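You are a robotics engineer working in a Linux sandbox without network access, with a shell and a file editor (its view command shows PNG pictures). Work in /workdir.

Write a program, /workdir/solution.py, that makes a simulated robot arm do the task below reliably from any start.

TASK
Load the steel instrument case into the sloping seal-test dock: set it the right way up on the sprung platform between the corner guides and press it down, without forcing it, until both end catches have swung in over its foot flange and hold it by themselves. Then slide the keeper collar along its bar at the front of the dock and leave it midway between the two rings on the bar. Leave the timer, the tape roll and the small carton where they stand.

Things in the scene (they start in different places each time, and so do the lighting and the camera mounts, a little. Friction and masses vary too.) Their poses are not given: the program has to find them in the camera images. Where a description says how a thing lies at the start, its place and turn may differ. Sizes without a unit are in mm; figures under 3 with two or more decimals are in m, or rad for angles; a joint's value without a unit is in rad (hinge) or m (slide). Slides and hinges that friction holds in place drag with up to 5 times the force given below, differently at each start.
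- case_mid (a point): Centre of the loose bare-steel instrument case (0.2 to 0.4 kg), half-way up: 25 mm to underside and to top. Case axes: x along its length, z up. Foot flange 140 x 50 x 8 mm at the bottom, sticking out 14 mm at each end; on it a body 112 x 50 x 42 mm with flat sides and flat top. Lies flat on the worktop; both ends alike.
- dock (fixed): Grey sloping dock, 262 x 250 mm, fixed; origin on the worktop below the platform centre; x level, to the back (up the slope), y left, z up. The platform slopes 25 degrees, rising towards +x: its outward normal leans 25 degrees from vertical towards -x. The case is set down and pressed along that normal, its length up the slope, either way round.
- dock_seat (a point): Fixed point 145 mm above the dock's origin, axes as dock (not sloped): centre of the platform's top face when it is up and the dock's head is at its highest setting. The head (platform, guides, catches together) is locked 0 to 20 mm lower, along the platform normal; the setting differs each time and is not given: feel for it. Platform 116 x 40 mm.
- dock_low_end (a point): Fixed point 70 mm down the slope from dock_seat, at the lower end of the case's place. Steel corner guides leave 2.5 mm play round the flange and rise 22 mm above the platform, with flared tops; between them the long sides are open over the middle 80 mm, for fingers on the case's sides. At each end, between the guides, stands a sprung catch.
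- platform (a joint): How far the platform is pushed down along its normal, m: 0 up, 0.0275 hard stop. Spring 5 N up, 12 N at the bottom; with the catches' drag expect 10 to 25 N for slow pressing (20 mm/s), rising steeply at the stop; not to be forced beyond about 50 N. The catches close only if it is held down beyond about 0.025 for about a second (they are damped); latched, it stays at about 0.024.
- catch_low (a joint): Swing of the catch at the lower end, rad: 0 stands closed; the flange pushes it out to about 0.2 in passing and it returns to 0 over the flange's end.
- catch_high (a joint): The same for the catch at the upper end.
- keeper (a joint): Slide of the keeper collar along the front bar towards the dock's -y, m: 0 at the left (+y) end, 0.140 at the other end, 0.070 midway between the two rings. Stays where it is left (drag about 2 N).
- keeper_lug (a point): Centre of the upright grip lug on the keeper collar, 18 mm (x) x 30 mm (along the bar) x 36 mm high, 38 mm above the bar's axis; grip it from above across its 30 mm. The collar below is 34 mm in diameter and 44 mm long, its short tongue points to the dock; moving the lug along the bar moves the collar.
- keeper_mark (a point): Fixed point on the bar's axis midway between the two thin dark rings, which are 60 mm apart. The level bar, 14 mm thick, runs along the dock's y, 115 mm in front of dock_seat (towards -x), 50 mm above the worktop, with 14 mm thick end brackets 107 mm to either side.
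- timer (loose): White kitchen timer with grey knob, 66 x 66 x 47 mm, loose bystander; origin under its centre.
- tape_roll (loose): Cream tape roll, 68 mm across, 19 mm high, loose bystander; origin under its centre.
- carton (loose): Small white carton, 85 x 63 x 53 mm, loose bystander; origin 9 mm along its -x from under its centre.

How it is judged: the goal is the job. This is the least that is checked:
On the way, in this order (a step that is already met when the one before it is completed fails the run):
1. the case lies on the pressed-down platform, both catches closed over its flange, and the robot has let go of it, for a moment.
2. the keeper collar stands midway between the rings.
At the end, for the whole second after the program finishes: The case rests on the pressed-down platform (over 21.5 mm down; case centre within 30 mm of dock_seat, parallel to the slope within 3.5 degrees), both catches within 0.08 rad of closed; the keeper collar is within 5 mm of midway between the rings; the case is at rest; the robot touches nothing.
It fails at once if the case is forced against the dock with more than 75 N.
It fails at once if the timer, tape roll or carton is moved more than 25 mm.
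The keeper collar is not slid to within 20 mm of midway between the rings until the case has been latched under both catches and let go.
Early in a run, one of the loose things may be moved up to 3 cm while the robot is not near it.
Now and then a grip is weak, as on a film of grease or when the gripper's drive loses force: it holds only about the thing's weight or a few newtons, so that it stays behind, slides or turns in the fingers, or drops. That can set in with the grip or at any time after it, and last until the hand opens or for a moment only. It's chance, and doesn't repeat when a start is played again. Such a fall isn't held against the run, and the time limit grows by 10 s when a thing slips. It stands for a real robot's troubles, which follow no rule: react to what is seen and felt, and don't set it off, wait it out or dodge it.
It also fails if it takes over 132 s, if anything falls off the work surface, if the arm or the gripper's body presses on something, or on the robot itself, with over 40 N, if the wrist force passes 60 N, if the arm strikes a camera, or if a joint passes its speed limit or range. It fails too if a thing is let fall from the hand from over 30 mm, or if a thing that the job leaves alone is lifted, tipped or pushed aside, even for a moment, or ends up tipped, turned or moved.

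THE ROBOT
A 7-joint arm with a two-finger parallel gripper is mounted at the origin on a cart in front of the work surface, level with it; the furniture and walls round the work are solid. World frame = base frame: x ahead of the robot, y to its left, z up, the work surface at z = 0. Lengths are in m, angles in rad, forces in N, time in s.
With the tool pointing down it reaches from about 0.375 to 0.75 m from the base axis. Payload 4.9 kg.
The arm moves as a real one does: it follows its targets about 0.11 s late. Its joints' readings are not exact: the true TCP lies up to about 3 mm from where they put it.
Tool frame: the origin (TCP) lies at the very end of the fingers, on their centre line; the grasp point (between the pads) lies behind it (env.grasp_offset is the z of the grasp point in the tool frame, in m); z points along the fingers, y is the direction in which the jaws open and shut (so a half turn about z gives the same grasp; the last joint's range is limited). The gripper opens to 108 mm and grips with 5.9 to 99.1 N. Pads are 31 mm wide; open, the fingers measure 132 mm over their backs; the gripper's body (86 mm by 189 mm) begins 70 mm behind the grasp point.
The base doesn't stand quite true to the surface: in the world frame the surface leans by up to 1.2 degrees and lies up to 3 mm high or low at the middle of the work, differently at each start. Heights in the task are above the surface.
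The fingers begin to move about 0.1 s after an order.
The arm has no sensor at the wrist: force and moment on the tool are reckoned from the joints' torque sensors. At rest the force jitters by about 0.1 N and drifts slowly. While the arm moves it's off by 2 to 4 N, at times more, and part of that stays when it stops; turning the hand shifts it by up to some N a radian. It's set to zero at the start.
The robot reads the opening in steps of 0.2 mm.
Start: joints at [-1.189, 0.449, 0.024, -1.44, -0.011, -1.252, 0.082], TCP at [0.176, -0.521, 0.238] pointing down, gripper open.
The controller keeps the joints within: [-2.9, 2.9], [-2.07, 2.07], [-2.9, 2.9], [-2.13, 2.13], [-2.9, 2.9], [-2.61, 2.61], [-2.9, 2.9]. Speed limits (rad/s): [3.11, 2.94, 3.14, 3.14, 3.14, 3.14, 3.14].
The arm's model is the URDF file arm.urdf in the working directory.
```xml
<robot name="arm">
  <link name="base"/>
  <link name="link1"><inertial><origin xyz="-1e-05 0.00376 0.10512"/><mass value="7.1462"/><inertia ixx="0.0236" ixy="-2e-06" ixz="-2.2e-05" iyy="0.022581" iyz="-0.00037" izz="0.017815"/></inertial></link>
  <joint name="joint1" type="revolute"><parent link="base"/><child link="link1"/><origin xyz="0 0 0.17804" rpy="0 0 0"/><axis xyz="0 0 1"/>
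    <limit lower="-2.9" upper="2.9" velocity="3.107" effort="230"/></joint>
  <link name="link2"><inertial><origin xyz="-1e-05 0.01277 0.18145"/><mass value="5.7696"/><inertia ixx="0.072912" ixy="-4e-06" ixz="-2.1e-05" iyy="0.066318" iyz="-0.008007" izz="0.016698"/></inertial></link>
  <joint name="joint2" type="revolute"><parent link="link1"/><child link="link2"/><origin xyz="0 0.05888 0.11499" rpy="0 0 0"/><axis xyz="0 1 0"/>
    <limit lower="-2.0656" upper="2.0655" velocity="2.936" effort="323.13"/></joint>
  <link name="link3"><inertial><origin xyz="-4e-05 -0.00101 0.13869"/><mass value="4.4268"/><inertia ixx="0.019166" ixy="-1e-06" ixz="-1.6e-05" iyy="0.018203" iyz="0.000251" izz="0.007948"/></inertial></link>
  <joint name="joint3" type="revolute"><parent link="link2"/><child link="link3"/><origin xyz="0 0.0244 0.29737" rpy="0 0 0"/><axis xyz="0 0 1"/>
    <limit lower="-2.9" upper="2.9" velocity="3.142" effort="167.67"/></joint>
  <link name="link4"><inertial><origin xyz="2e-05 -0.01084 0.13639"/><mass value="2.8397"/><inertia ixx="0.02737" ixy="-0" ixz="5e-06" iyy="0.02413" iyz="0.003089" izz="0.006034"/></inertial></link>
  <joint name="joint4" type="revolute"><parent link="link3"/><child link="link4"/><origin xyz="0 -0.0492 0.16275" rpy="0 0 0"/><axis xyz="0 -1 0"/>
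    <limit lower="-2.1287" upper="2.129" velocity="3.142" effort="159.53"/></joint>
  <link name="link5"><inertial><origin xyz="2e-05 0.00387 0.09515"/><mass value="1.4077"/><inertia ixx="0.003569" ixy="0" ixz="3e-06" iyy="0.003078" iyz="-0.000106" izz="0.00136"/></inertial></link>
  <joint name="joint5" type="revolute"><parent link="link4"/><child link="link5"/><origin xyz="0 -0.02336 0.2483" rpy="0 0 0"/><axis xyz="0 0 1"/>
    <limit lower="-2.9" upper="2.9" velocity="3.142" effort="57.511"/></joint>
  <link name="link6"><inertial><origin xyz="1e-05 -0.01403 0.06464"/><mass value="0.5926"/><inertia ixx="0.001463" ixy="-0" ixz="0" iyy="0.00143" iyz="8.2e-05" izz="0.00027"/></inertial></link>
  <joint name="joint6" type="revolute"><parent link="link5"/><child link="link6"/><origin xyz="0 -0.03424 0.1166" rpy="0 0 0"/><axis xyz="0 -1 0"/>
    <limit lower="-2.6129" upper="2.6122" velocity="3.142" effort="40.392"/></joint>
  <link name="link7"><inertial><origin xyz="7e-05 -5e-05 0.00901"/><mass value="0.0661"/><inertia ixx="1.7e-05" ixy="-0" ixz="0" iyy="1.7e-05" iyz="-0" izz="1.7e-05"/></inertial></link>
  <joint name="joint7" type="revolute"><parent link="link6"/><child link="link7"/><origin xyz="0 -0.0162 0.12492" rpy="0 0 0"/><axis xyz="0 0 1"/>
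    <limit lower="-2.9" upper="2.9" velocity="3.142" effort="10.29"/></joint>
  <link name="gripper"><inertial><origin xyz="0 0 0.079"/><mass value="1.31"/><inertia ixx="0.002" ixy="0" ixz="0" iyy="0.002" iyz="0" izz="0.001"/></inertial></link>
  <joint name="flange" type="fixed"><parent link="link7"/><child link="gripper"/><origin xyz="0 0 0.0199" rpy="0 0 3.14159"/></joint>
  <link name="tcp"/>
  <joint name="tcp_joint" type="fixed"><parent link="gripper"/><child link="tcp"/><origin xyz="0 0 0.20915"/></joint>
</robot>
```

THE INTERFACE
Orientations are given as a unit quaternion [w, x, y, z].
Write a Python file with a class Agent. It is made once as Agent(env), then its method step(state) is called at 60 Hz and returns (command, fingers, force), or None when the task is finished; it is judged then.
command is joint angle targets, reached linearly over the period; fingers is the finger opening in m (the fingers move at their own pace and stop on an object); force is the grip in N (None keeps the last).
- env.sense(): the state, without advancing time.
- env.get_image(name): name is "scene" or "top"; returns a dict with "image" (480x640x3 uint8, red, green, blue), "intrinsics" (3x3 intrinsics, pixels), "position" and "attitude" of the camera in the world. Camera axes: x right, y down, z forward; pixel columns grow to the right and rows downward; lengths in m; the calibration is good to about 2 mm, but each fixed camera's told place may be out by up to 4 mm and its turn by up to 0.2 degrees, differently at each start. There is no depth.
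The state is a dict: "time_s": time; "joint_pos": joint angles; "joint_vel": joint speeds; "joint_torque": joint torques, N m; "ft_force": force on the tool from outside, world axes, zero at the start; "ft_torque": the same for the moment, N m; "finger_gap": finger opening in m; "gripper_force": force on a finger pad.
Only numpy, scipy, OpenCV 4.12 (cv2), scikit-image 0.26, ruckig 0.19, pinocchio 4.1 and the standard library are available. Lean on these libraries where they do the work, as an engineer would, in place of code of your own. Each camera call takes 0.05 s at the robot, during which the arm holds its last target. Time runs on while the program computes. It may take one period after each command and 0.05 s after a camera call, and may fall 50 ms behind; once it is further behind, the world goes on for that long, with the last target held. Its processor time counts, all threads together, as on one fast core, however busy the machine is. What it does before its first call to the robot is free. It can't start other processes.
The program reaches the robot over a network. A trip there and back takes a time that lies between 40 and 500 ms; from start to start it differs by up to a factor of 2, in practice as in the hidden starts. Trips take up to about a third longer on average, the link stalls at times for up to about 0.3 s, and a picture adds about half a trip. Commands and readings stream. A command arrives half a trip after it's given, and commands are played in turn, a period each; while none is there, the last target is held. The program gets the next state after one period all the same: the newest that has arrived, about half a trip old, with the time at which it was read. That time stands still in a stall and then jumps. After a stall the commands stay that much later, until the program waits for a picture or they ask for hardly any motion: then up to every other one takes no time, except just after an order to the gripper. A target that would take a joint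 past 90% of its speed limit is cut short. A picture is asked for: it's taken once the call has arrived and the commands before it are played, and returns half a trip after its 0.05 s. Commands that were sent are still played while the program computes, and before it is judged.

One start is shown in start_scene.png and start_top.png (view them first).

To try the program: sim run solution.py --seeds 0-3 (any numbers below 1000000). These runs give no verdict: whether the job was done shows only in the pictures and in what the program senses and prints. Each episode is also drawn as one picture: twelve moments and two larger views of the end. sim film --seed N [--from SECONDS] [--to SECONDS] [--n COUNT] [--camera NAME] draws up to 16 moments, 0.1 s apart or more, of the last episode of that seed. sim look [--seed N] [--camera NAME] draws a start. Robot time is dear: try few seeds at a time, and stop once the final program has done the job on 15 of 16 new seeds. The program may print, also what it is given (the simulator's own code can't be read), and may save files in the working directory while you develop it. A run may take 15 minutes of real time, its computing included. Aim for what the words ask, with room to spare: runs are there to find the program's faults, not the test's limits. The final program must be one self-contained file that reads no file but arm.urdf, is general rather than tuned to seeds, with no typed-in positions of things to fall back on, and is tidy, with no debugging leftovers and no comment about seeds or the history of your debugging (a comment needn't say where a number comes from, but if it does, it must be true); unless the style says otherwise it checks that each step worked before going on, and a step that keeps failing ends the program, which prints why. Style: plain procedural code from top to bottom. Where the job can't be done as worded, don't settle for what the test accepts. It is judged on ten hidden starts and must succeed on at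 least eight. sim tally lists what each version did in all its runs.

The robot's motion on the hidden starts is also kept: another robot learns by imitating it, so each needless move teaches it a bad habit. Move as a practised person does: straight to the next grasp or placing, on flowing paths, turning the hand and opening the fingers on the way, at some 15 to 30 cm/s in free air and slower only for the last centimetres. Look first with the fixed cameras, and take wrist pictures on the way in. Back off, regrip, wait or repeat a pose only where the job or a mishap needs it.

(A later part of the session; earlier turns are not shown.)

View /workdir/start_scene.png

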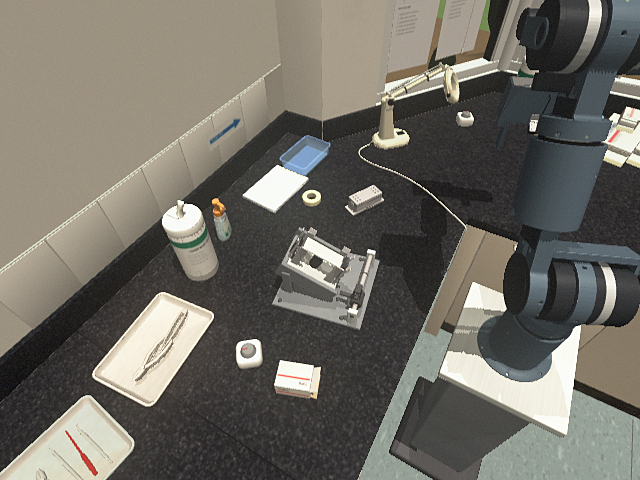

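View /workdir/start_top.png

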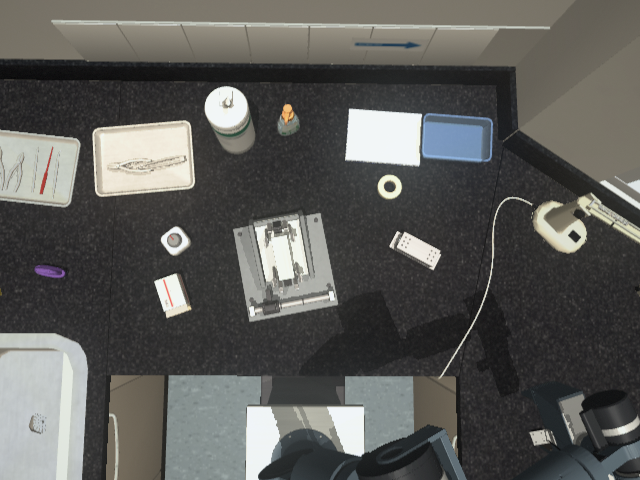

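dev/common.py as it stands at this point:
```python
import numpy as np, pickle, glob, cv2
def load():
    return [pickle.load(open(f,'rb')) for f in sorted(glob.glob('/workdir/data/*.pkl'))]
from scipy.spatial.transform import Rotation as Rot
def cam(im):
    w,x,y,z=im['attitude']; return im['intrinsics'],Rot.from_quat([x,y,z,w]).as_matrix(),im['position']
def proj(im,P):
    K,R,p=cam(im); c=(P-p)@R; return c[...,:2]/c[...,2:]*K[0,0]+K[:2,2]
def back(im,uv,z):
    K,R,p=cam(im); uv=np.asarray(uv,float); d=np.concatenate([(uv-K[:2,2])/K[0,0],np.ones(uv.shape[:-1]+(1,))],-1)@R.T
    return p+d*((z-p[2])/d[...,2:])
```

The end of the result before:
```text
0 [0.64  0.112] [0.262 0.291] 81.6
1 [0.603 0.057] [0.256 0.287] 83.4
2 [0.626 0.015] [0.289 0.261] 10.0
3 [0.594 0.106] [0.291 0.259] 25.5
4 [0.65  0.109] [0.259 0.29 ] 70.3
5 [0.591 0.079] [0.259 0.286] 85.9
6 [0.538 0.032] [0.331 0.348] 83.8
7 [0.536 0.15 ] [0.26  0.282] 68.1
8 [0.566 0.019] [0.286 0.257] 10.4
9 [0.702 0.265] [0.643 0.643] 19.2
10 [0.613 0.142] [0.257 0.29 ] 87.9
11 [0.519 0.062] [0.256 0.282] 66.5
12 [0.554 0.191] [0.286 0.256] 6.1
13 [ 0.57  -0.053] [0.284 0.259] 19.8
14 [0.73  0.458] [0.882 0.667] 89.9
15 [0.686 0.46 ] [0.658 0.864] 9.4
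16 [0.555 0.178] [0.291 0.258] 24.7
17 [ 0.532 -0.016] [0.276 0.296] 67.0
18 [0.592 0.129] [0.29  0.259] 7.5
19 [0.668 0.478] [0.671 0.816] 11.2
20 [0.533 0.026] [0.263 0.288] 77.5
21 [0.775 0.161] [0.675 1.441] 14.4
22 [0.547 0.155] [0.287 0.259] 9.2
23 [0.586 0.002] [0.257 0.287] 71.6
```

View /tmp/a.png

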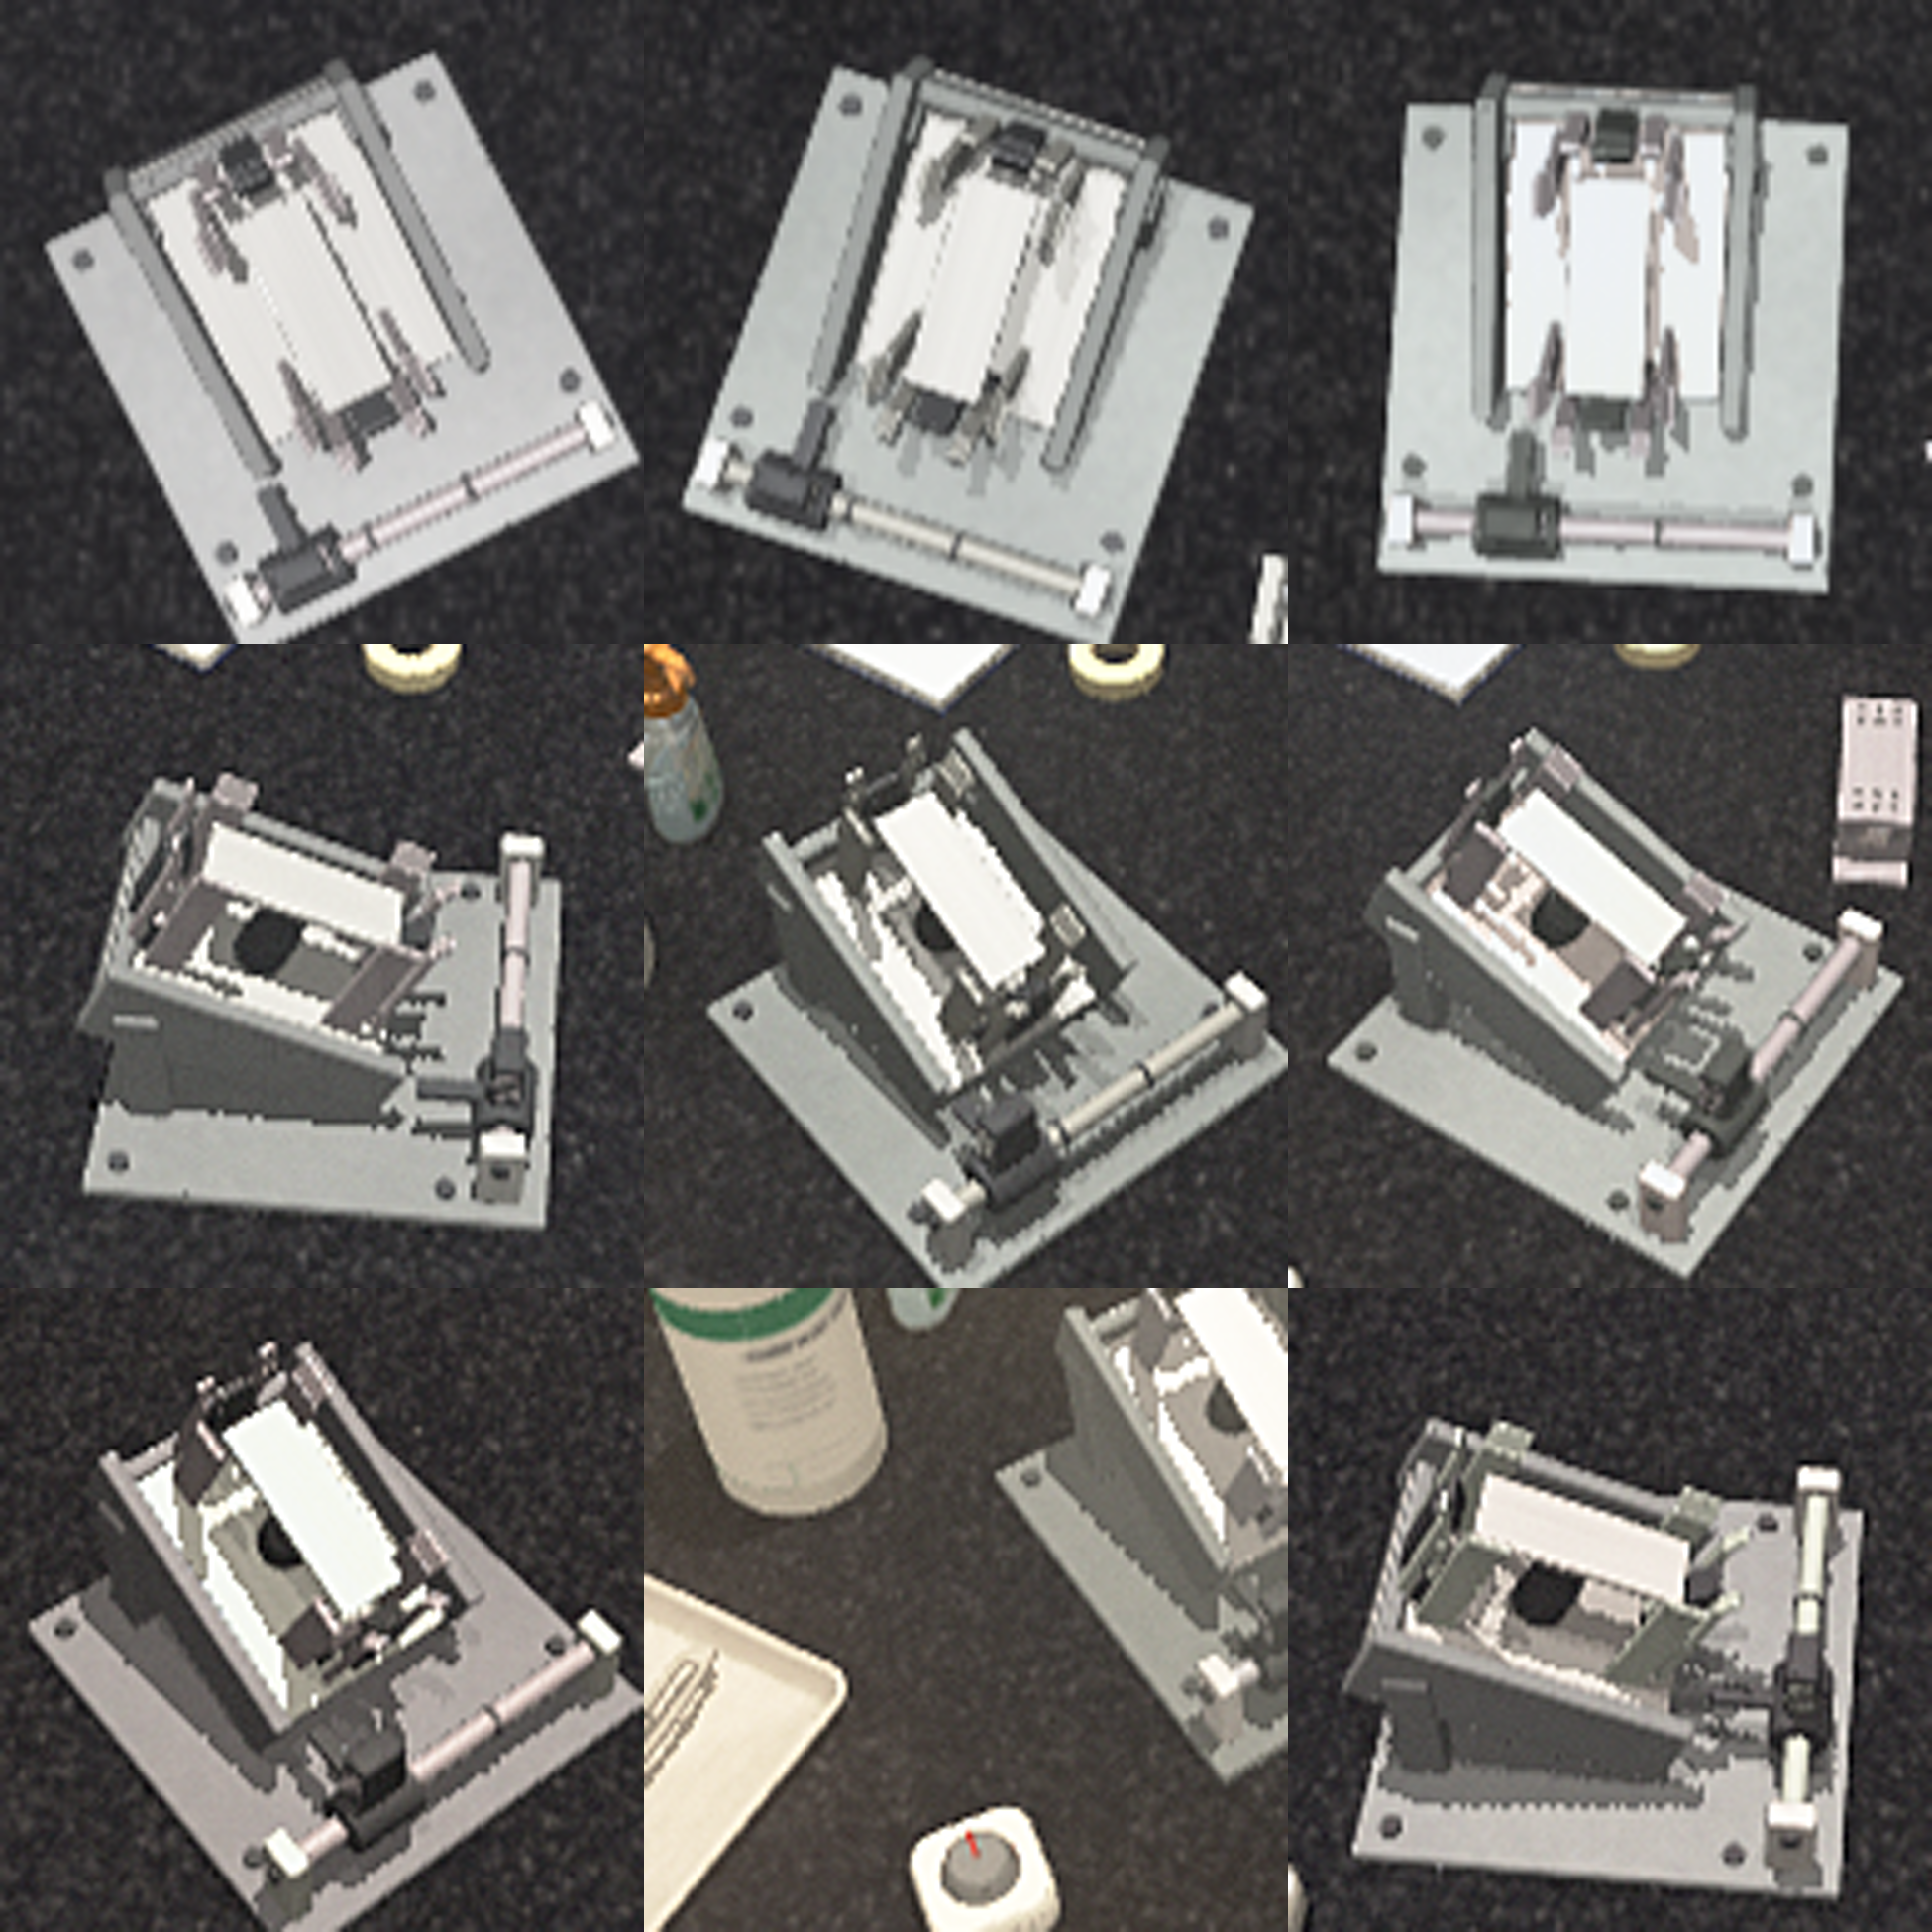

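```bash
cd /workdir/dev; cat > fit0.py <<'E'
from common import *
from scipy.optimize import least_squares
from scipy.ndimage import map_coordinates
import time
D=load()
def gray(im): return im['image'].astype('f4').mean(2)
RES=.003
xs=np.arange(.2,.95,RES); ys=np.arange(-.6,.6,RES)
def rect(im,z):
    X,Y=np.meshgrid(xs,ys,indexing='ij'); uv=proj(im,np.stack([X,Y,X*0+z],-1)).astype('f4')
    return cv2.remap(gray(im),uv[...,0],uv[...,1],cv2.INTER_LINEAR)
def coarse(im):
    g=np.log(cv2.GaussianBlur(rect(im,.008),(0,0),1)+10)
    gx=cv2.Sobel(g,-1,0,1)/8; gy=cv2.Sobel(g,-1,1,0)/8
    m=np.hypot(gx,gy)+.05; gx/=m; gy/=m
    best=(-1,)
    for a in np.radians(np.arange(-44,45,2)):
        c,s=np.cos(a),np.sin(a); R=np.array([[c,-s],[s,c]]); kx=np.zeros((131,131),'f4'); ky=kx.copy()
        t=np.linspace(-1,1,60)
        for P,n in ((np.c_[t*.131,t*0+.125],(0,-1)),(np.c_[t*.131,t*0-.125],(0,1)),(np.c_[t*0-.131,t*.125],(1,0)),(np.c_[t*0+.131,t*.125][abs(t)>.6],(-1,0))):
            ij=np.round(P@R.T/RES).astype(int)+65; n=R@n
            np.add.at(kx,tuple(ij.T),n[0]); np.add.at(ky,tuple(ij.T),n[1])
        sc=cv2.filter2D(gx,-1,kx)+cv2.filter2D(gy,-1,ky)
        i,j=np.unravel_index(sc.argmax(),sc.shape)
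        if sc[i,j]>best[0]: best=(sc[i,j]/1,xs[i],ys[j],a)
    return best
def seg(a,b,n,step=.006):
    a,b=np.array(a,float),np.array(b,float); k=max(2,int(np.linalg.norm(b-a)/step)); t=(np.arange(k)+.5)/k
    return a+np.outer(t,b-a),np.tile((b-a)/np.linalg.norm(b-a),(k,1)),np.tile(n,(k,1)).astype(float)
def measure(im,g,P,T,N,r):
    u=proj(im,P); t=proj(im,P+T*.001)-u; t/=np.linalg.norm(t,axis=1)[:,None]
    n=np.c_[-t[:,1],t[:,0]]; n*=np.sign(((proj(im,P+N*.001)-u)*n).sum(1))[:,None]
    s=np.arange(-r-1,r+1.01,.25)
    pr=0
    for k in (-1,0,1):
        q=u[:,None]+n[:,None]*s[:,None]+k*t[:,None]
        pr=pr+map_coordinates(g,[q[...,1],q[...,0]],order=1)/3
    d=pr[:,6:]-pr[:,:-6]; s=s[3:-3]; k=d[:,1:-1].argmax(1)+1; i=np.arange(len(k))
    a,b,c=d[i,k-1],d[i,k],d[i,k+1]; off=np.clip(.5*(a-c)/np.minimum(a-2*b+c,-1e-6),-1,1)
    return u+n*(s[k]+off*.25)[:,None],n,b
if __name__=='__main__':
  out=[]
  for d in D:
    t0=time.time(); sc,x,y,a=coarse(d['top'][0]); t1=time.time()-t0
    res={}
    for name in ('top','scene'):
        im=d[name][0]; g=cv2.GaussianBlur(gray(im),(0,0),.6); p=np.array([x,y,a,0,0,0,0.])
        def W(p,P,S): 
            R=Rot.from_euler('z',p[2]).as_matrix(); return (P*[1+p[3]/.262,1+p[4]/.25,1])@R.T+[p[0],p[1],0]
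        h=.008
        E=[seg((-.125,.125,h),(.125,.125,h),(0,-1,0)),seg((-.125,-.125,h),(.125 if name=='top' else -.06,-.125,h),(0,1,0)),seg((-.131,-.12,h),(-.131,.12,h),(1,0,0)),seg((.131,.085,h),(.131,.12,h),(-1,0,0))]
        if name=='top':E.append(seg((.131,-.085,h),(.131,-.12,h),(-1,0,0)))
        P,T,N=[np.vstack(e) for e in zip(*E)]
        for r in (5,3,2,2):
            R=Rot.from_euler('z',p[2]).as_matrix()
            q,n,b=measure(im,g,W(p,P,0),T@R.T,N@R.T,r)
            f=lambda p:np.r_[((proj(im,W(p,P,0))-q)*n).sum(1),p[5:]]
            o=least_squares(f,p,loss='cauchy',f_scale=.4); p=o.x
        res[name]=p; res[name+'r']=np.median(abs(o.fun))
    print(round(sc),round(t1,2),np.round(res['top'][:5]*[1e3,1e3,57.3,1e3,1e3],1),np.round((res['scene']-res['top']*[1,1,1,0,0,0,0])[:5]*[1e3,1e3,57.3,1e3,1e3],1),round(res['topr'],2),round(res['scener'],2))
    out.append(res)
  pickle.dump(out,open('fit0.pkl','wb'))
E
python3 fit0.py
```

```text
171 1.22 [ 6.309e+02  1.125e+02 -8.500e+00  7.000e-01 -1.000e-01] [-6.6 -3.5 -0.1  1.9  1.3] 0.05 0.09
171 1.25 [ 5.954e+02  5.780e+01 -6.900e+00  2.000e-01 -3.000e-01] [-5.   6.1  0.   0.2 -1.1] 0.09 0.08
174 1.13 [616.8  12.1   9.9  -1.   -1.6] [ 4.2 -2.3  0.2 -2.6  1. ] 0.05 0.08
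175 1.18 [ 5.864e+02  1.014e+02  2.590e+01  1.000e-01 -1.200e+00] [ 2.2  2.5 -0.4 -1.   1.9] 0.05 0.11
172 1.32 [ 6.417e+02  1.118e+02 -1.940e+01  3.000e-01 -0.000e+00] [-2.7 -1.9 -0.4  2.2 -2.4] 0.03 0.09
176 1.34 [584.6  80.1  -4.6  -0.8  -1.6] [ 5.2 -5.1  0.6 -0.4  3.3] 0.09 0.05
174 1.16 [ 5.453e+02  3.910e+01 -2.000e-01  0.000e+00 -7.000e-01] [ 4.4 -2.5  0.2  0.7  2.9] 0.09 0.08
175 1.22 [530.4 152.2 -22.1  -0.9  -1.1] [ 5.8 -2.5  0.1  0.6 -1.5] 0.03 0.08
176 1.3 [557.5  17.4  10.2  -0.8  -1.4] [-7.   0.6  0.4 -1.3  2.2] 0.06 0.07
169 1.34 [ 6.166e+02  8.780e+01 -2.180e+01 -5.000e-01 -9.000e-01] [ 0.5 -2.1  0.  -0.1  0.9] 0.03 0.08
173 1.16 [605.5 142.4  -2.   -0.7  -1.7] [ 6.1 -1.5  0.2 -0.3  1.9] 0.09 0.03
172 1.15 [511.2  63.8 -23.4  -0.7  -1.2] [ 1.4  2.5 -0.   2.2  1.4] 0.05 0.12
175 1.17 [ 5.469e+02  1.898e+02  6.300e+00 -2.000e-01 -1.800e+00] [-0.6 -5.2 -0.1 -0.7  1.7] 0.07 0.08
171 1.22 [ 5.646e+02 -5.480e+01  1.930e+01  2.000e-01 -5.000e-01] [ 3.4 -2.2 -0.1 -0.7  3.4] 0.04 0.09
171 1.32 [ 5.448e+02  1.653e+02 -7.600e+00  2.000e-01 -4.000e-01] [-3.2 -3.3  0.2  0.3  2.1] 0.07 0.06
167 1.25 [ 5.787e+02  1.794e+02 -1.640e+01 -5.000e-01 -5.000e-01] [-0.3 -3.2 -0.3  0.3 -4. ] 0.05 0.09
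173 1.4 [ 5.465e+02  1.747e+02  2.470e+01 -2.000e-01 -9.000e-01] [ 3.1  5.6 -0.1 -1.8  1.4] 0.05 0.11
171 1.17 [529.7  -6.7 -23.1  -0.6  -1.2] [ 7.3 -1.8  0.1  2.1  0.5] 0.04 0.09
173 1.2 [ 5.829e+02  1.292e+02  7.600e+00  3.000e-01 -1.400e+00] [-1.1 -5.6 -0.4  0.7 -0.2] 0.07 0.07
168 1.12 [ 5.457e+02  1.968e+02 -2.600e+00 -4.000e-01 -8.000e-01] [-3.6 -6.4 -0.1  1.3 -0.3] 0.1 0.03
169 1.08 [ 5.282e+02  3.230e+01 -1.240e+01  7.000e-01  4.000e-01] [ 0.5  1.8 -0.2  4.7  4.4] 0.07 0.16
167 1.07 [648.3 100.1 -16.   -0.   -0.8] [ 0.2 -6.2  0.3 -1.   2.3] 0.05 0.05
174 1.11 [ 5.406e+02  1.537e+02  9.100e+00 -1.000e-01 -1.400e+00] [-5.8  3.3  0.2 -2.6  0.8] 0.07 0.05
170 1.24 [ 5.776e+02  3.100e+00 -1.860e+01  6.000e-01  3.000e-01] [-2.1  1.   0.1  3.1  3.2] 0.04 0.03
```

```bash
cd /workdir/dev; cat > avg.py <<'E'
from fit0 import *
F=pickle.load(open('fit0.pkl','rb'))
def view(name,o,a,b,ra,rb,idx=range(24),res=.0004):
    A,B=np.meshgrid(np.arange(*ra,res),np.arange(*rb,res)[::-1]); P=np.array(o)+A[...,None]*np.array(a)+B[...,None]*np.array(b); acc=0
    for i in idx:
        p=F[i][name]; im=D[i][name][0]
        uv=proj(im,P@Rot.from_euler('z',p[2]).as_matrix().T+[p[0],p[1],0]).astype('f4')
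        acc=acc+cv2.remap(im['image'][...,::-1].astype('f4'),uv[...,0],uv[...,1],cv2.INTER_CUBIC)/len(idx)
    acc=np.clip(acc,0,255).astype('u1').copy()
    for v in np.arange(-300,300,20):
        x=int(round((v/1e3-ra[0])/res)); y=acc.shape[0]-1-int(round((v/1e3-rb[0])/res))
        cv2.putText(acc,str(v),(x-10,12),0,.4,(0,255,255)); cv2.putText(acc,str(v),(0,y+4),0,.4,(0,255,255))
        for w in np.arange(-300,300,20):
            y2=acc.shape[0]-1-int(round((w/1e3-rb[0])/res)); cv2.circle(acc,(x,y2),1,(0,0,255),-1)
    return acc
if __name__=='__main__':
  r=(-.16,.16)
  a=[view(n,(0,0,z),(1,0,0),(0,1,0),r,r) for z in (.008,.066) for n in ('top','scene')]
  cv2.imwrite('/tmp/a.png',np.vstack([np.hstack(a[:2]),np.hstack(a[2:])]))
E
python3 avg.py
```

View /tmp/a.png

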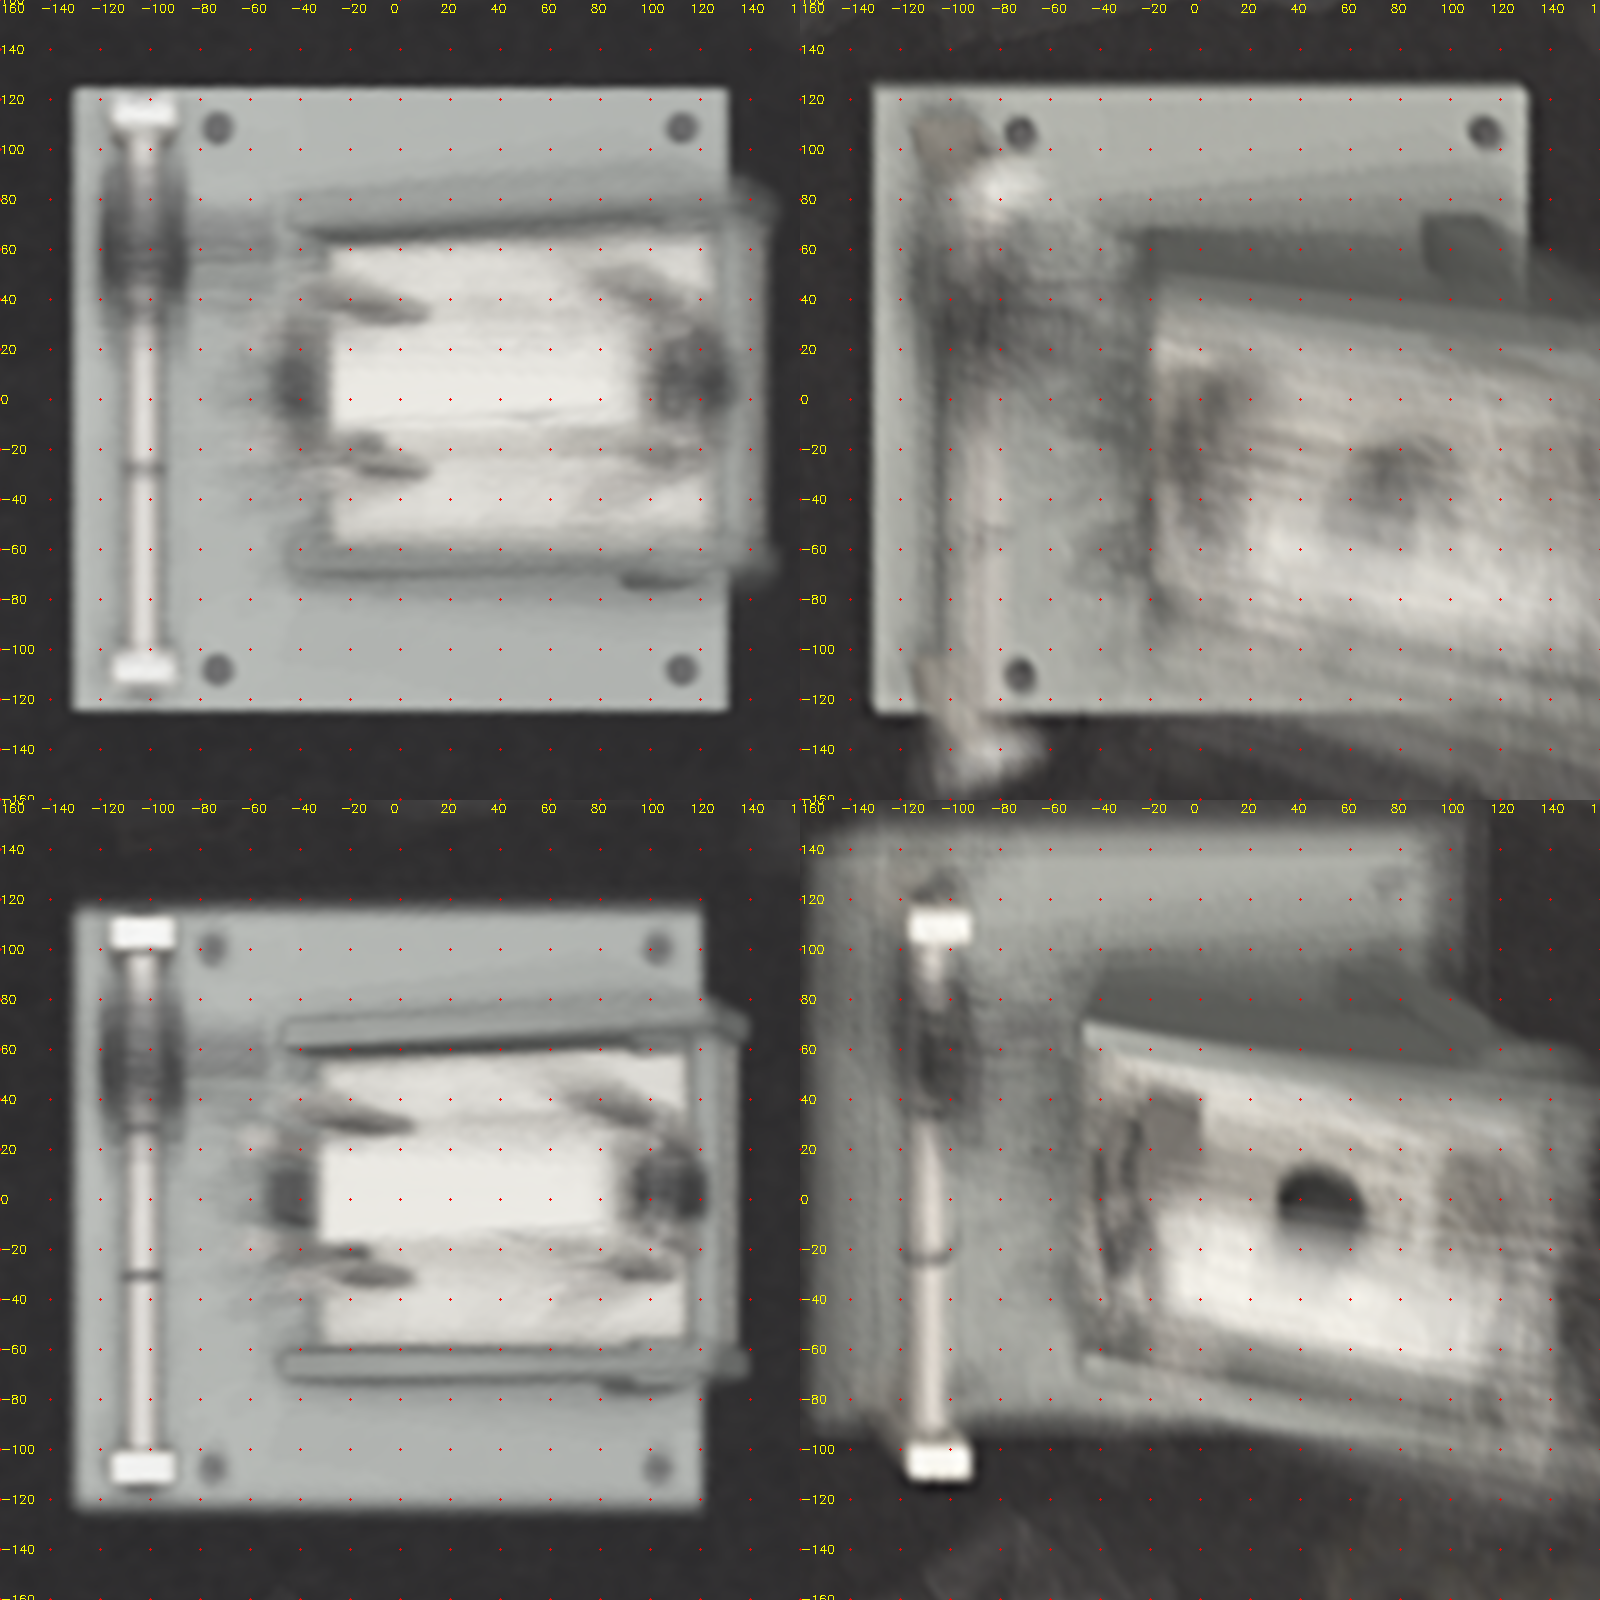

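```bash
cd /workdir/dev; cat > fit1.py <<'E'
from fit0 import *
np.set_printoptions(suppress=True,precision=2,linewidth=200)
F=pickle.load(open('fit0.pkl','rb'))
c,s=np.cos(np.radians(25)),np.sin(np.radians(25))
U=np.array([c,0,s]);NN=np.array([-s,0,c]);Y=np.array([0,1.,0]);SEAT=np.array([0,0,.145])
def rectE(o,a,b,ha,hb,step=.004,m=.002):
    o,a,b=map(np.array,(o,a,b))
    return [seg(o+k*ha*a-(hb-m)*b,o+k*ha*a+(hb-m)*b,-k*a,step) for k in (-1,1)]+[seg(o+k*hb*b-(ha-m)*a,o+k*hb*b+(ha-m)*a,-k*b,step) for k in (-1,1)]
def model(name,G,d):
    h,hb,bx,bw,bl,px,py,sx,sy,pu=G
    x0,x1,w=-.143-px,.119+px,.125+py
    E=[seg((-.138,w,h),(.115,w,h),(0,-1,0)),seg((-.138,-w,h),(.115 if name=='top' else -.07,-w,h),(0,1,0)),seg((x0,-.12,h),(x0,.12,h),(1,0,0)),seg((x1,.088,h),(x1,.12,h),(-1,0,0),.003)]
    if name=='top':E.append(seg((x1,-.088,h),(x1,-.12,h),(-1,0,0),.003))
    for y in (-.107,.107):
        E+=[tuple(v+0 for v in e) for e in [seg((bx+k*bl,y-.004,hb),(bx+k*bl,y+.004,hb),(-k,0,0),.0039) for k in (-1,1)]+[seg((bx-.009,y+k*bw,hb),(bx+.009,y+k*bw,hb),(0,-k,0),.004) for k in (-1,1)]]
    o=SEAT-d*NN+pu*U
    E+=[seg(o+k*sx*U-.012*Y,o+k*sx*U+.012*Y,-k*U,.0039) for k in (-1,1)]
    if name=='scene': E+=[seg(o+k*sy*Y-.035*U,o+k*sy*Y+.035*U,-k*Y,.0039) for k in (-1,1)]
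    return [np.vstack(e) for e in zip(*E)]
def Rd(p): return Rot.from_rotvec([p[4],p[5],0]).as_matrix()@Rot.from_euler('z',p[3]).as_matrix()
def camadj(im,e):
    K,R,pos=cam(im); q=Rot.from_matrix(Rot.from_rotvec(e[3:]).as_matrix()@R).as_quat()
    return dict(im,position=pos+e[:3],attitude=np.r_[q[3],q[:3]])
def ims(d,p): return {'top':camadj(d['top'][0],p[7:13]),'scene':camadj(d['scene'][0],p[13:19])}
sig=np.r_[1,1,.0025,1,.01,.01,.008,[.002]*3,[.0015]*3,[.002]*3,[.0015]*3]
def resid(d,p,G,M,p0):
    I=ims(d,p); r=[]
    for n in I:
        P=model(n,G,p[6])[0]; q,nn,b=M[n]; r.append(((proj(I[n],P@Rd(p).T+p[:3])-q)*nn).sum(1)/.3)
    r=np.concatenate(r); r=np.sign(r)*np.sqrt(np.log1p(r*r))
    return np.r_[r,(p-p0)/sig]
if __name__=='__main__':
  G=np.array([.008,.064,-.115,.007,.013,0,0,.058,.02,0]); PS=[];P0=[]
  for f in F:
    x,y,a=f['top'][:3]; p=np.zeros(19); p[:4]=x+.012*np.cos(a),y+.012*np.sin(a),0,a; p[6]=.01; PS.append(p);P0.append(p.copy())
  for it,r in enumerate((4,4,3,2,2,2)):
    H=0;gsum=0
    for i,d in enumerate(D):
        p=PS[i]; I=ims(d,p); M={}
        for n in I:
            P,T,N=model(n,G,p[6]); R=Rd(p); M[n]=measure(I[n],cv2.GaussianBlur(gray(I[n]),(0,0),.5),P@R.T+p[:3],T@R.T,N@R.T,r)
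        o=least_squares(lambda p:resid(d,p,G,M,P0[i]),p,x_scale=.002,max_nfev=12); PS[i]=p=o.x
        JG=np.array([(resid(d,p,G+1e-6*e,M,P0[i])-o.fun)/1e-6 for e in np.eye(len(G))]).T
        JG=JG-o.jac@np.linalg.lstsq(o.jac,JG,rcond=None)[0]; H=H+JG.T@JG; gsum=gsum+JG.T@o.fun
        if it==5: print(i,p[:3]*1e3,p[3:6]*57.3,p[6]*1e3,np.sqrt(np.diag(np.linalg.inv(o.jac.T@o.jac)))[:7]*[1e3,1e3,1e3,57,57,57,1e3],o.cost)
    if it>0: G=G-np.linalg.solve(H+np.eye(len(G))/.003**2,gsum)
    print(G*1e3)
  pickle.dump((G,PS),open('fit1.pkl','wb'))
E
time python3 fit1.py
```

```text
[   8.   64. -115.    7.   13.    0.    0.   58.   20.    0.]
[   9.96   64.74 -115.41    6.56   12.35   -0.19   -0.5    58.08   20.34    0.18]
[  11.03   65.59 -115.31    6.41   12.26   -0.29   -0.63   58.1    20.41    0.56]
[  11.41   65.93 -115.29    6.34   12.24   -0.33   -0.66   58.11   20.42    0.72]
[  11.61   66.1  -115.27    6.32   12.23   -0.35   -0.69   58.11   20.42    0.8 ]
0 [636.18 112.17   3.49] [-8.48  0.59  0.23] 6.35744511072677 [1.91 1.91 1.35 0.07 0.14 0.11 0.55] 46.90770384518086
1 [603.19  60.83   0.74] [-6.88  0.64  0.1 ] 0.8217340469760447 [1.93 1.92 1.36 0.08 0.14 0.11 0.53] 55.307838226800044
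2 [631.72  12.42  -3.33] [ 9.92 -0.21  0.99] 3.310730513319381 [1.94 1.93 1.36 0.08 0.14 0.11 0.44] 61.541490137775554
3 [598.1  108.57  -1.54] [25.84 -0.36 -1.11] 3.1489032301314595 [1.92 1.92 1.35 0.08 0.14 0.12 0.47] 62.07087081552726
4 [649.86 107.84   0.95] [-19.52   0.96  -0.57] 18.05018630418879 [1.91 1.91 1.35 0.07 0.13 0.11 0.65] 64.93561575470667
5 [597.42  79.31  -0.09] [-4.43 -0.51  1.02] 9.922154331568182 [1.93 1.91 1.35 0.08 0.14 0.11 0.49] 48.37253294146442
6 [558.22  41.58   2.22] [-0.22 -0.17  0.94] 6.15362509753183 [1.94 1.92 1.36 0.08 0.14 0.11 0.46] 49.66250445614137
7 [543.38 147.89  -1.1 ] [-22.04   0.88   0.15] -1.0751595607907087 [1.91 1.9  1.34 0.07 0.12 0.11 0.67] 72.91104260718346
8 [565.25  20.69  -2.25] [10.27 -0.66  0.79] 12.365775561213077 [1.94 1.92 1.36 0.08 0.14 0.11 0.41] 46.17166031696199
9 [626.05  85.59   1.4 ] [-21.8    0.64   0.76] 16.550324844799206 [1.93 1.92 1.35 0.07 0.13 0.11 0.59] 37.88259595393839
10 [619.84 143.12  -0.92] [-1.98 -0.42  0.43] 10.733920833616777 [1.92 1.92 1.35 0.08 0.13 0.11 0.51] 42.53592743488624
11 [522.09  62.95  -0.48] [-23.41  -0.46  -0.21] 9.38662694040745 [1.93 1.91 1.36 0.08 0.14 0.13 0.68] 95.77321943298766
12 [558.26 188.58  -2.07] [ 6.26 -0.96 -0.73] 1.1564144663416847 [1.91 1.9  1.34 0.07 0.14 0.11 0.52] 52.23137876843361
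13 [577.16 -50.58  -0.2 ] [19.29 -0.56 -0.3 ] 2.8759139992451437 [1.94 1.93 1.37 0.08 0.14 0.12 0.53] 75.97700438101974
14 [553.47 164.68   2.1 ] [-7.58  0.15  0.77] 7.800925252221769 [1.9  1.89 1.34 0.07 0.13 0.11 0.52] 41.96114693699064
15 [590.   173.92  -1.99] [-16.51   1.08  -0.21] 16.979204018259196 [1.9  1.9  1.34 0.07 0.13 0.11 0.6 ] 45.44765421343718
16 [559.6  182.96  -0.94] [24.66 -0.83  0.23] 2.3640164495952605 [1.91 1.91 1.34 0.07 0.13 0.11 0.5 ] 46.943385145110504
17 [542.84  -8.9    0.46] [-23.01   0.83  -0.07] 2.129275850188522 [1.93 1.91 1.35 0.08 0.13 0.11 0.54] 44.33082133865735
18 [593.71 128.52  -1.13] [ 7.51  0.01 -0.78] 10.488437893380928 [1.92 1.92 1.35 0.08 0.14 0.12 0.47] 53.12374792326512
19 [554.19 194.15  -0.16] [-2.56  0.4  -0.27] 15.605131467909752 [1.9  1.9  1.34 0.07 0.14 0.12 0.55] 47.31882909458738
20 [536.91  37.59   5.78] [-12.52  -0.48  -0.42] -1.0703321147218507 [1.93 1.91 1.36 0.08 0.16 0.12 0.57] 107.05602754904216
21 [658.06  96.1    1.86] [-15.98  -0.35   1.  ] 5.813766497178031 [1.94 1.93 1.36 0.08 0.13 0.11 0.6 ] 44.323373217153545
22 [549.77 156.78  -2.36] [ 9.13 -0.69  0.54] 15.771081236318492 [1.92 1.9  1.34 0.07 0.13 0.12 0.45] 45.179665409075604
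23 [584.73   4.87   4.13] [-18.57  -0.63  -0.14] 11.97020880932777 [1.94 1.93 1.37 0.08 0.14 0.12 0.59] 82.14636387752444
[  11.72   66.2  -115.26    6.31   12.23   -0.37   -0.7    58.11   20.41    0.84]

real	1m7.848s
user	1m6.372s
sys	0m0.223s
```

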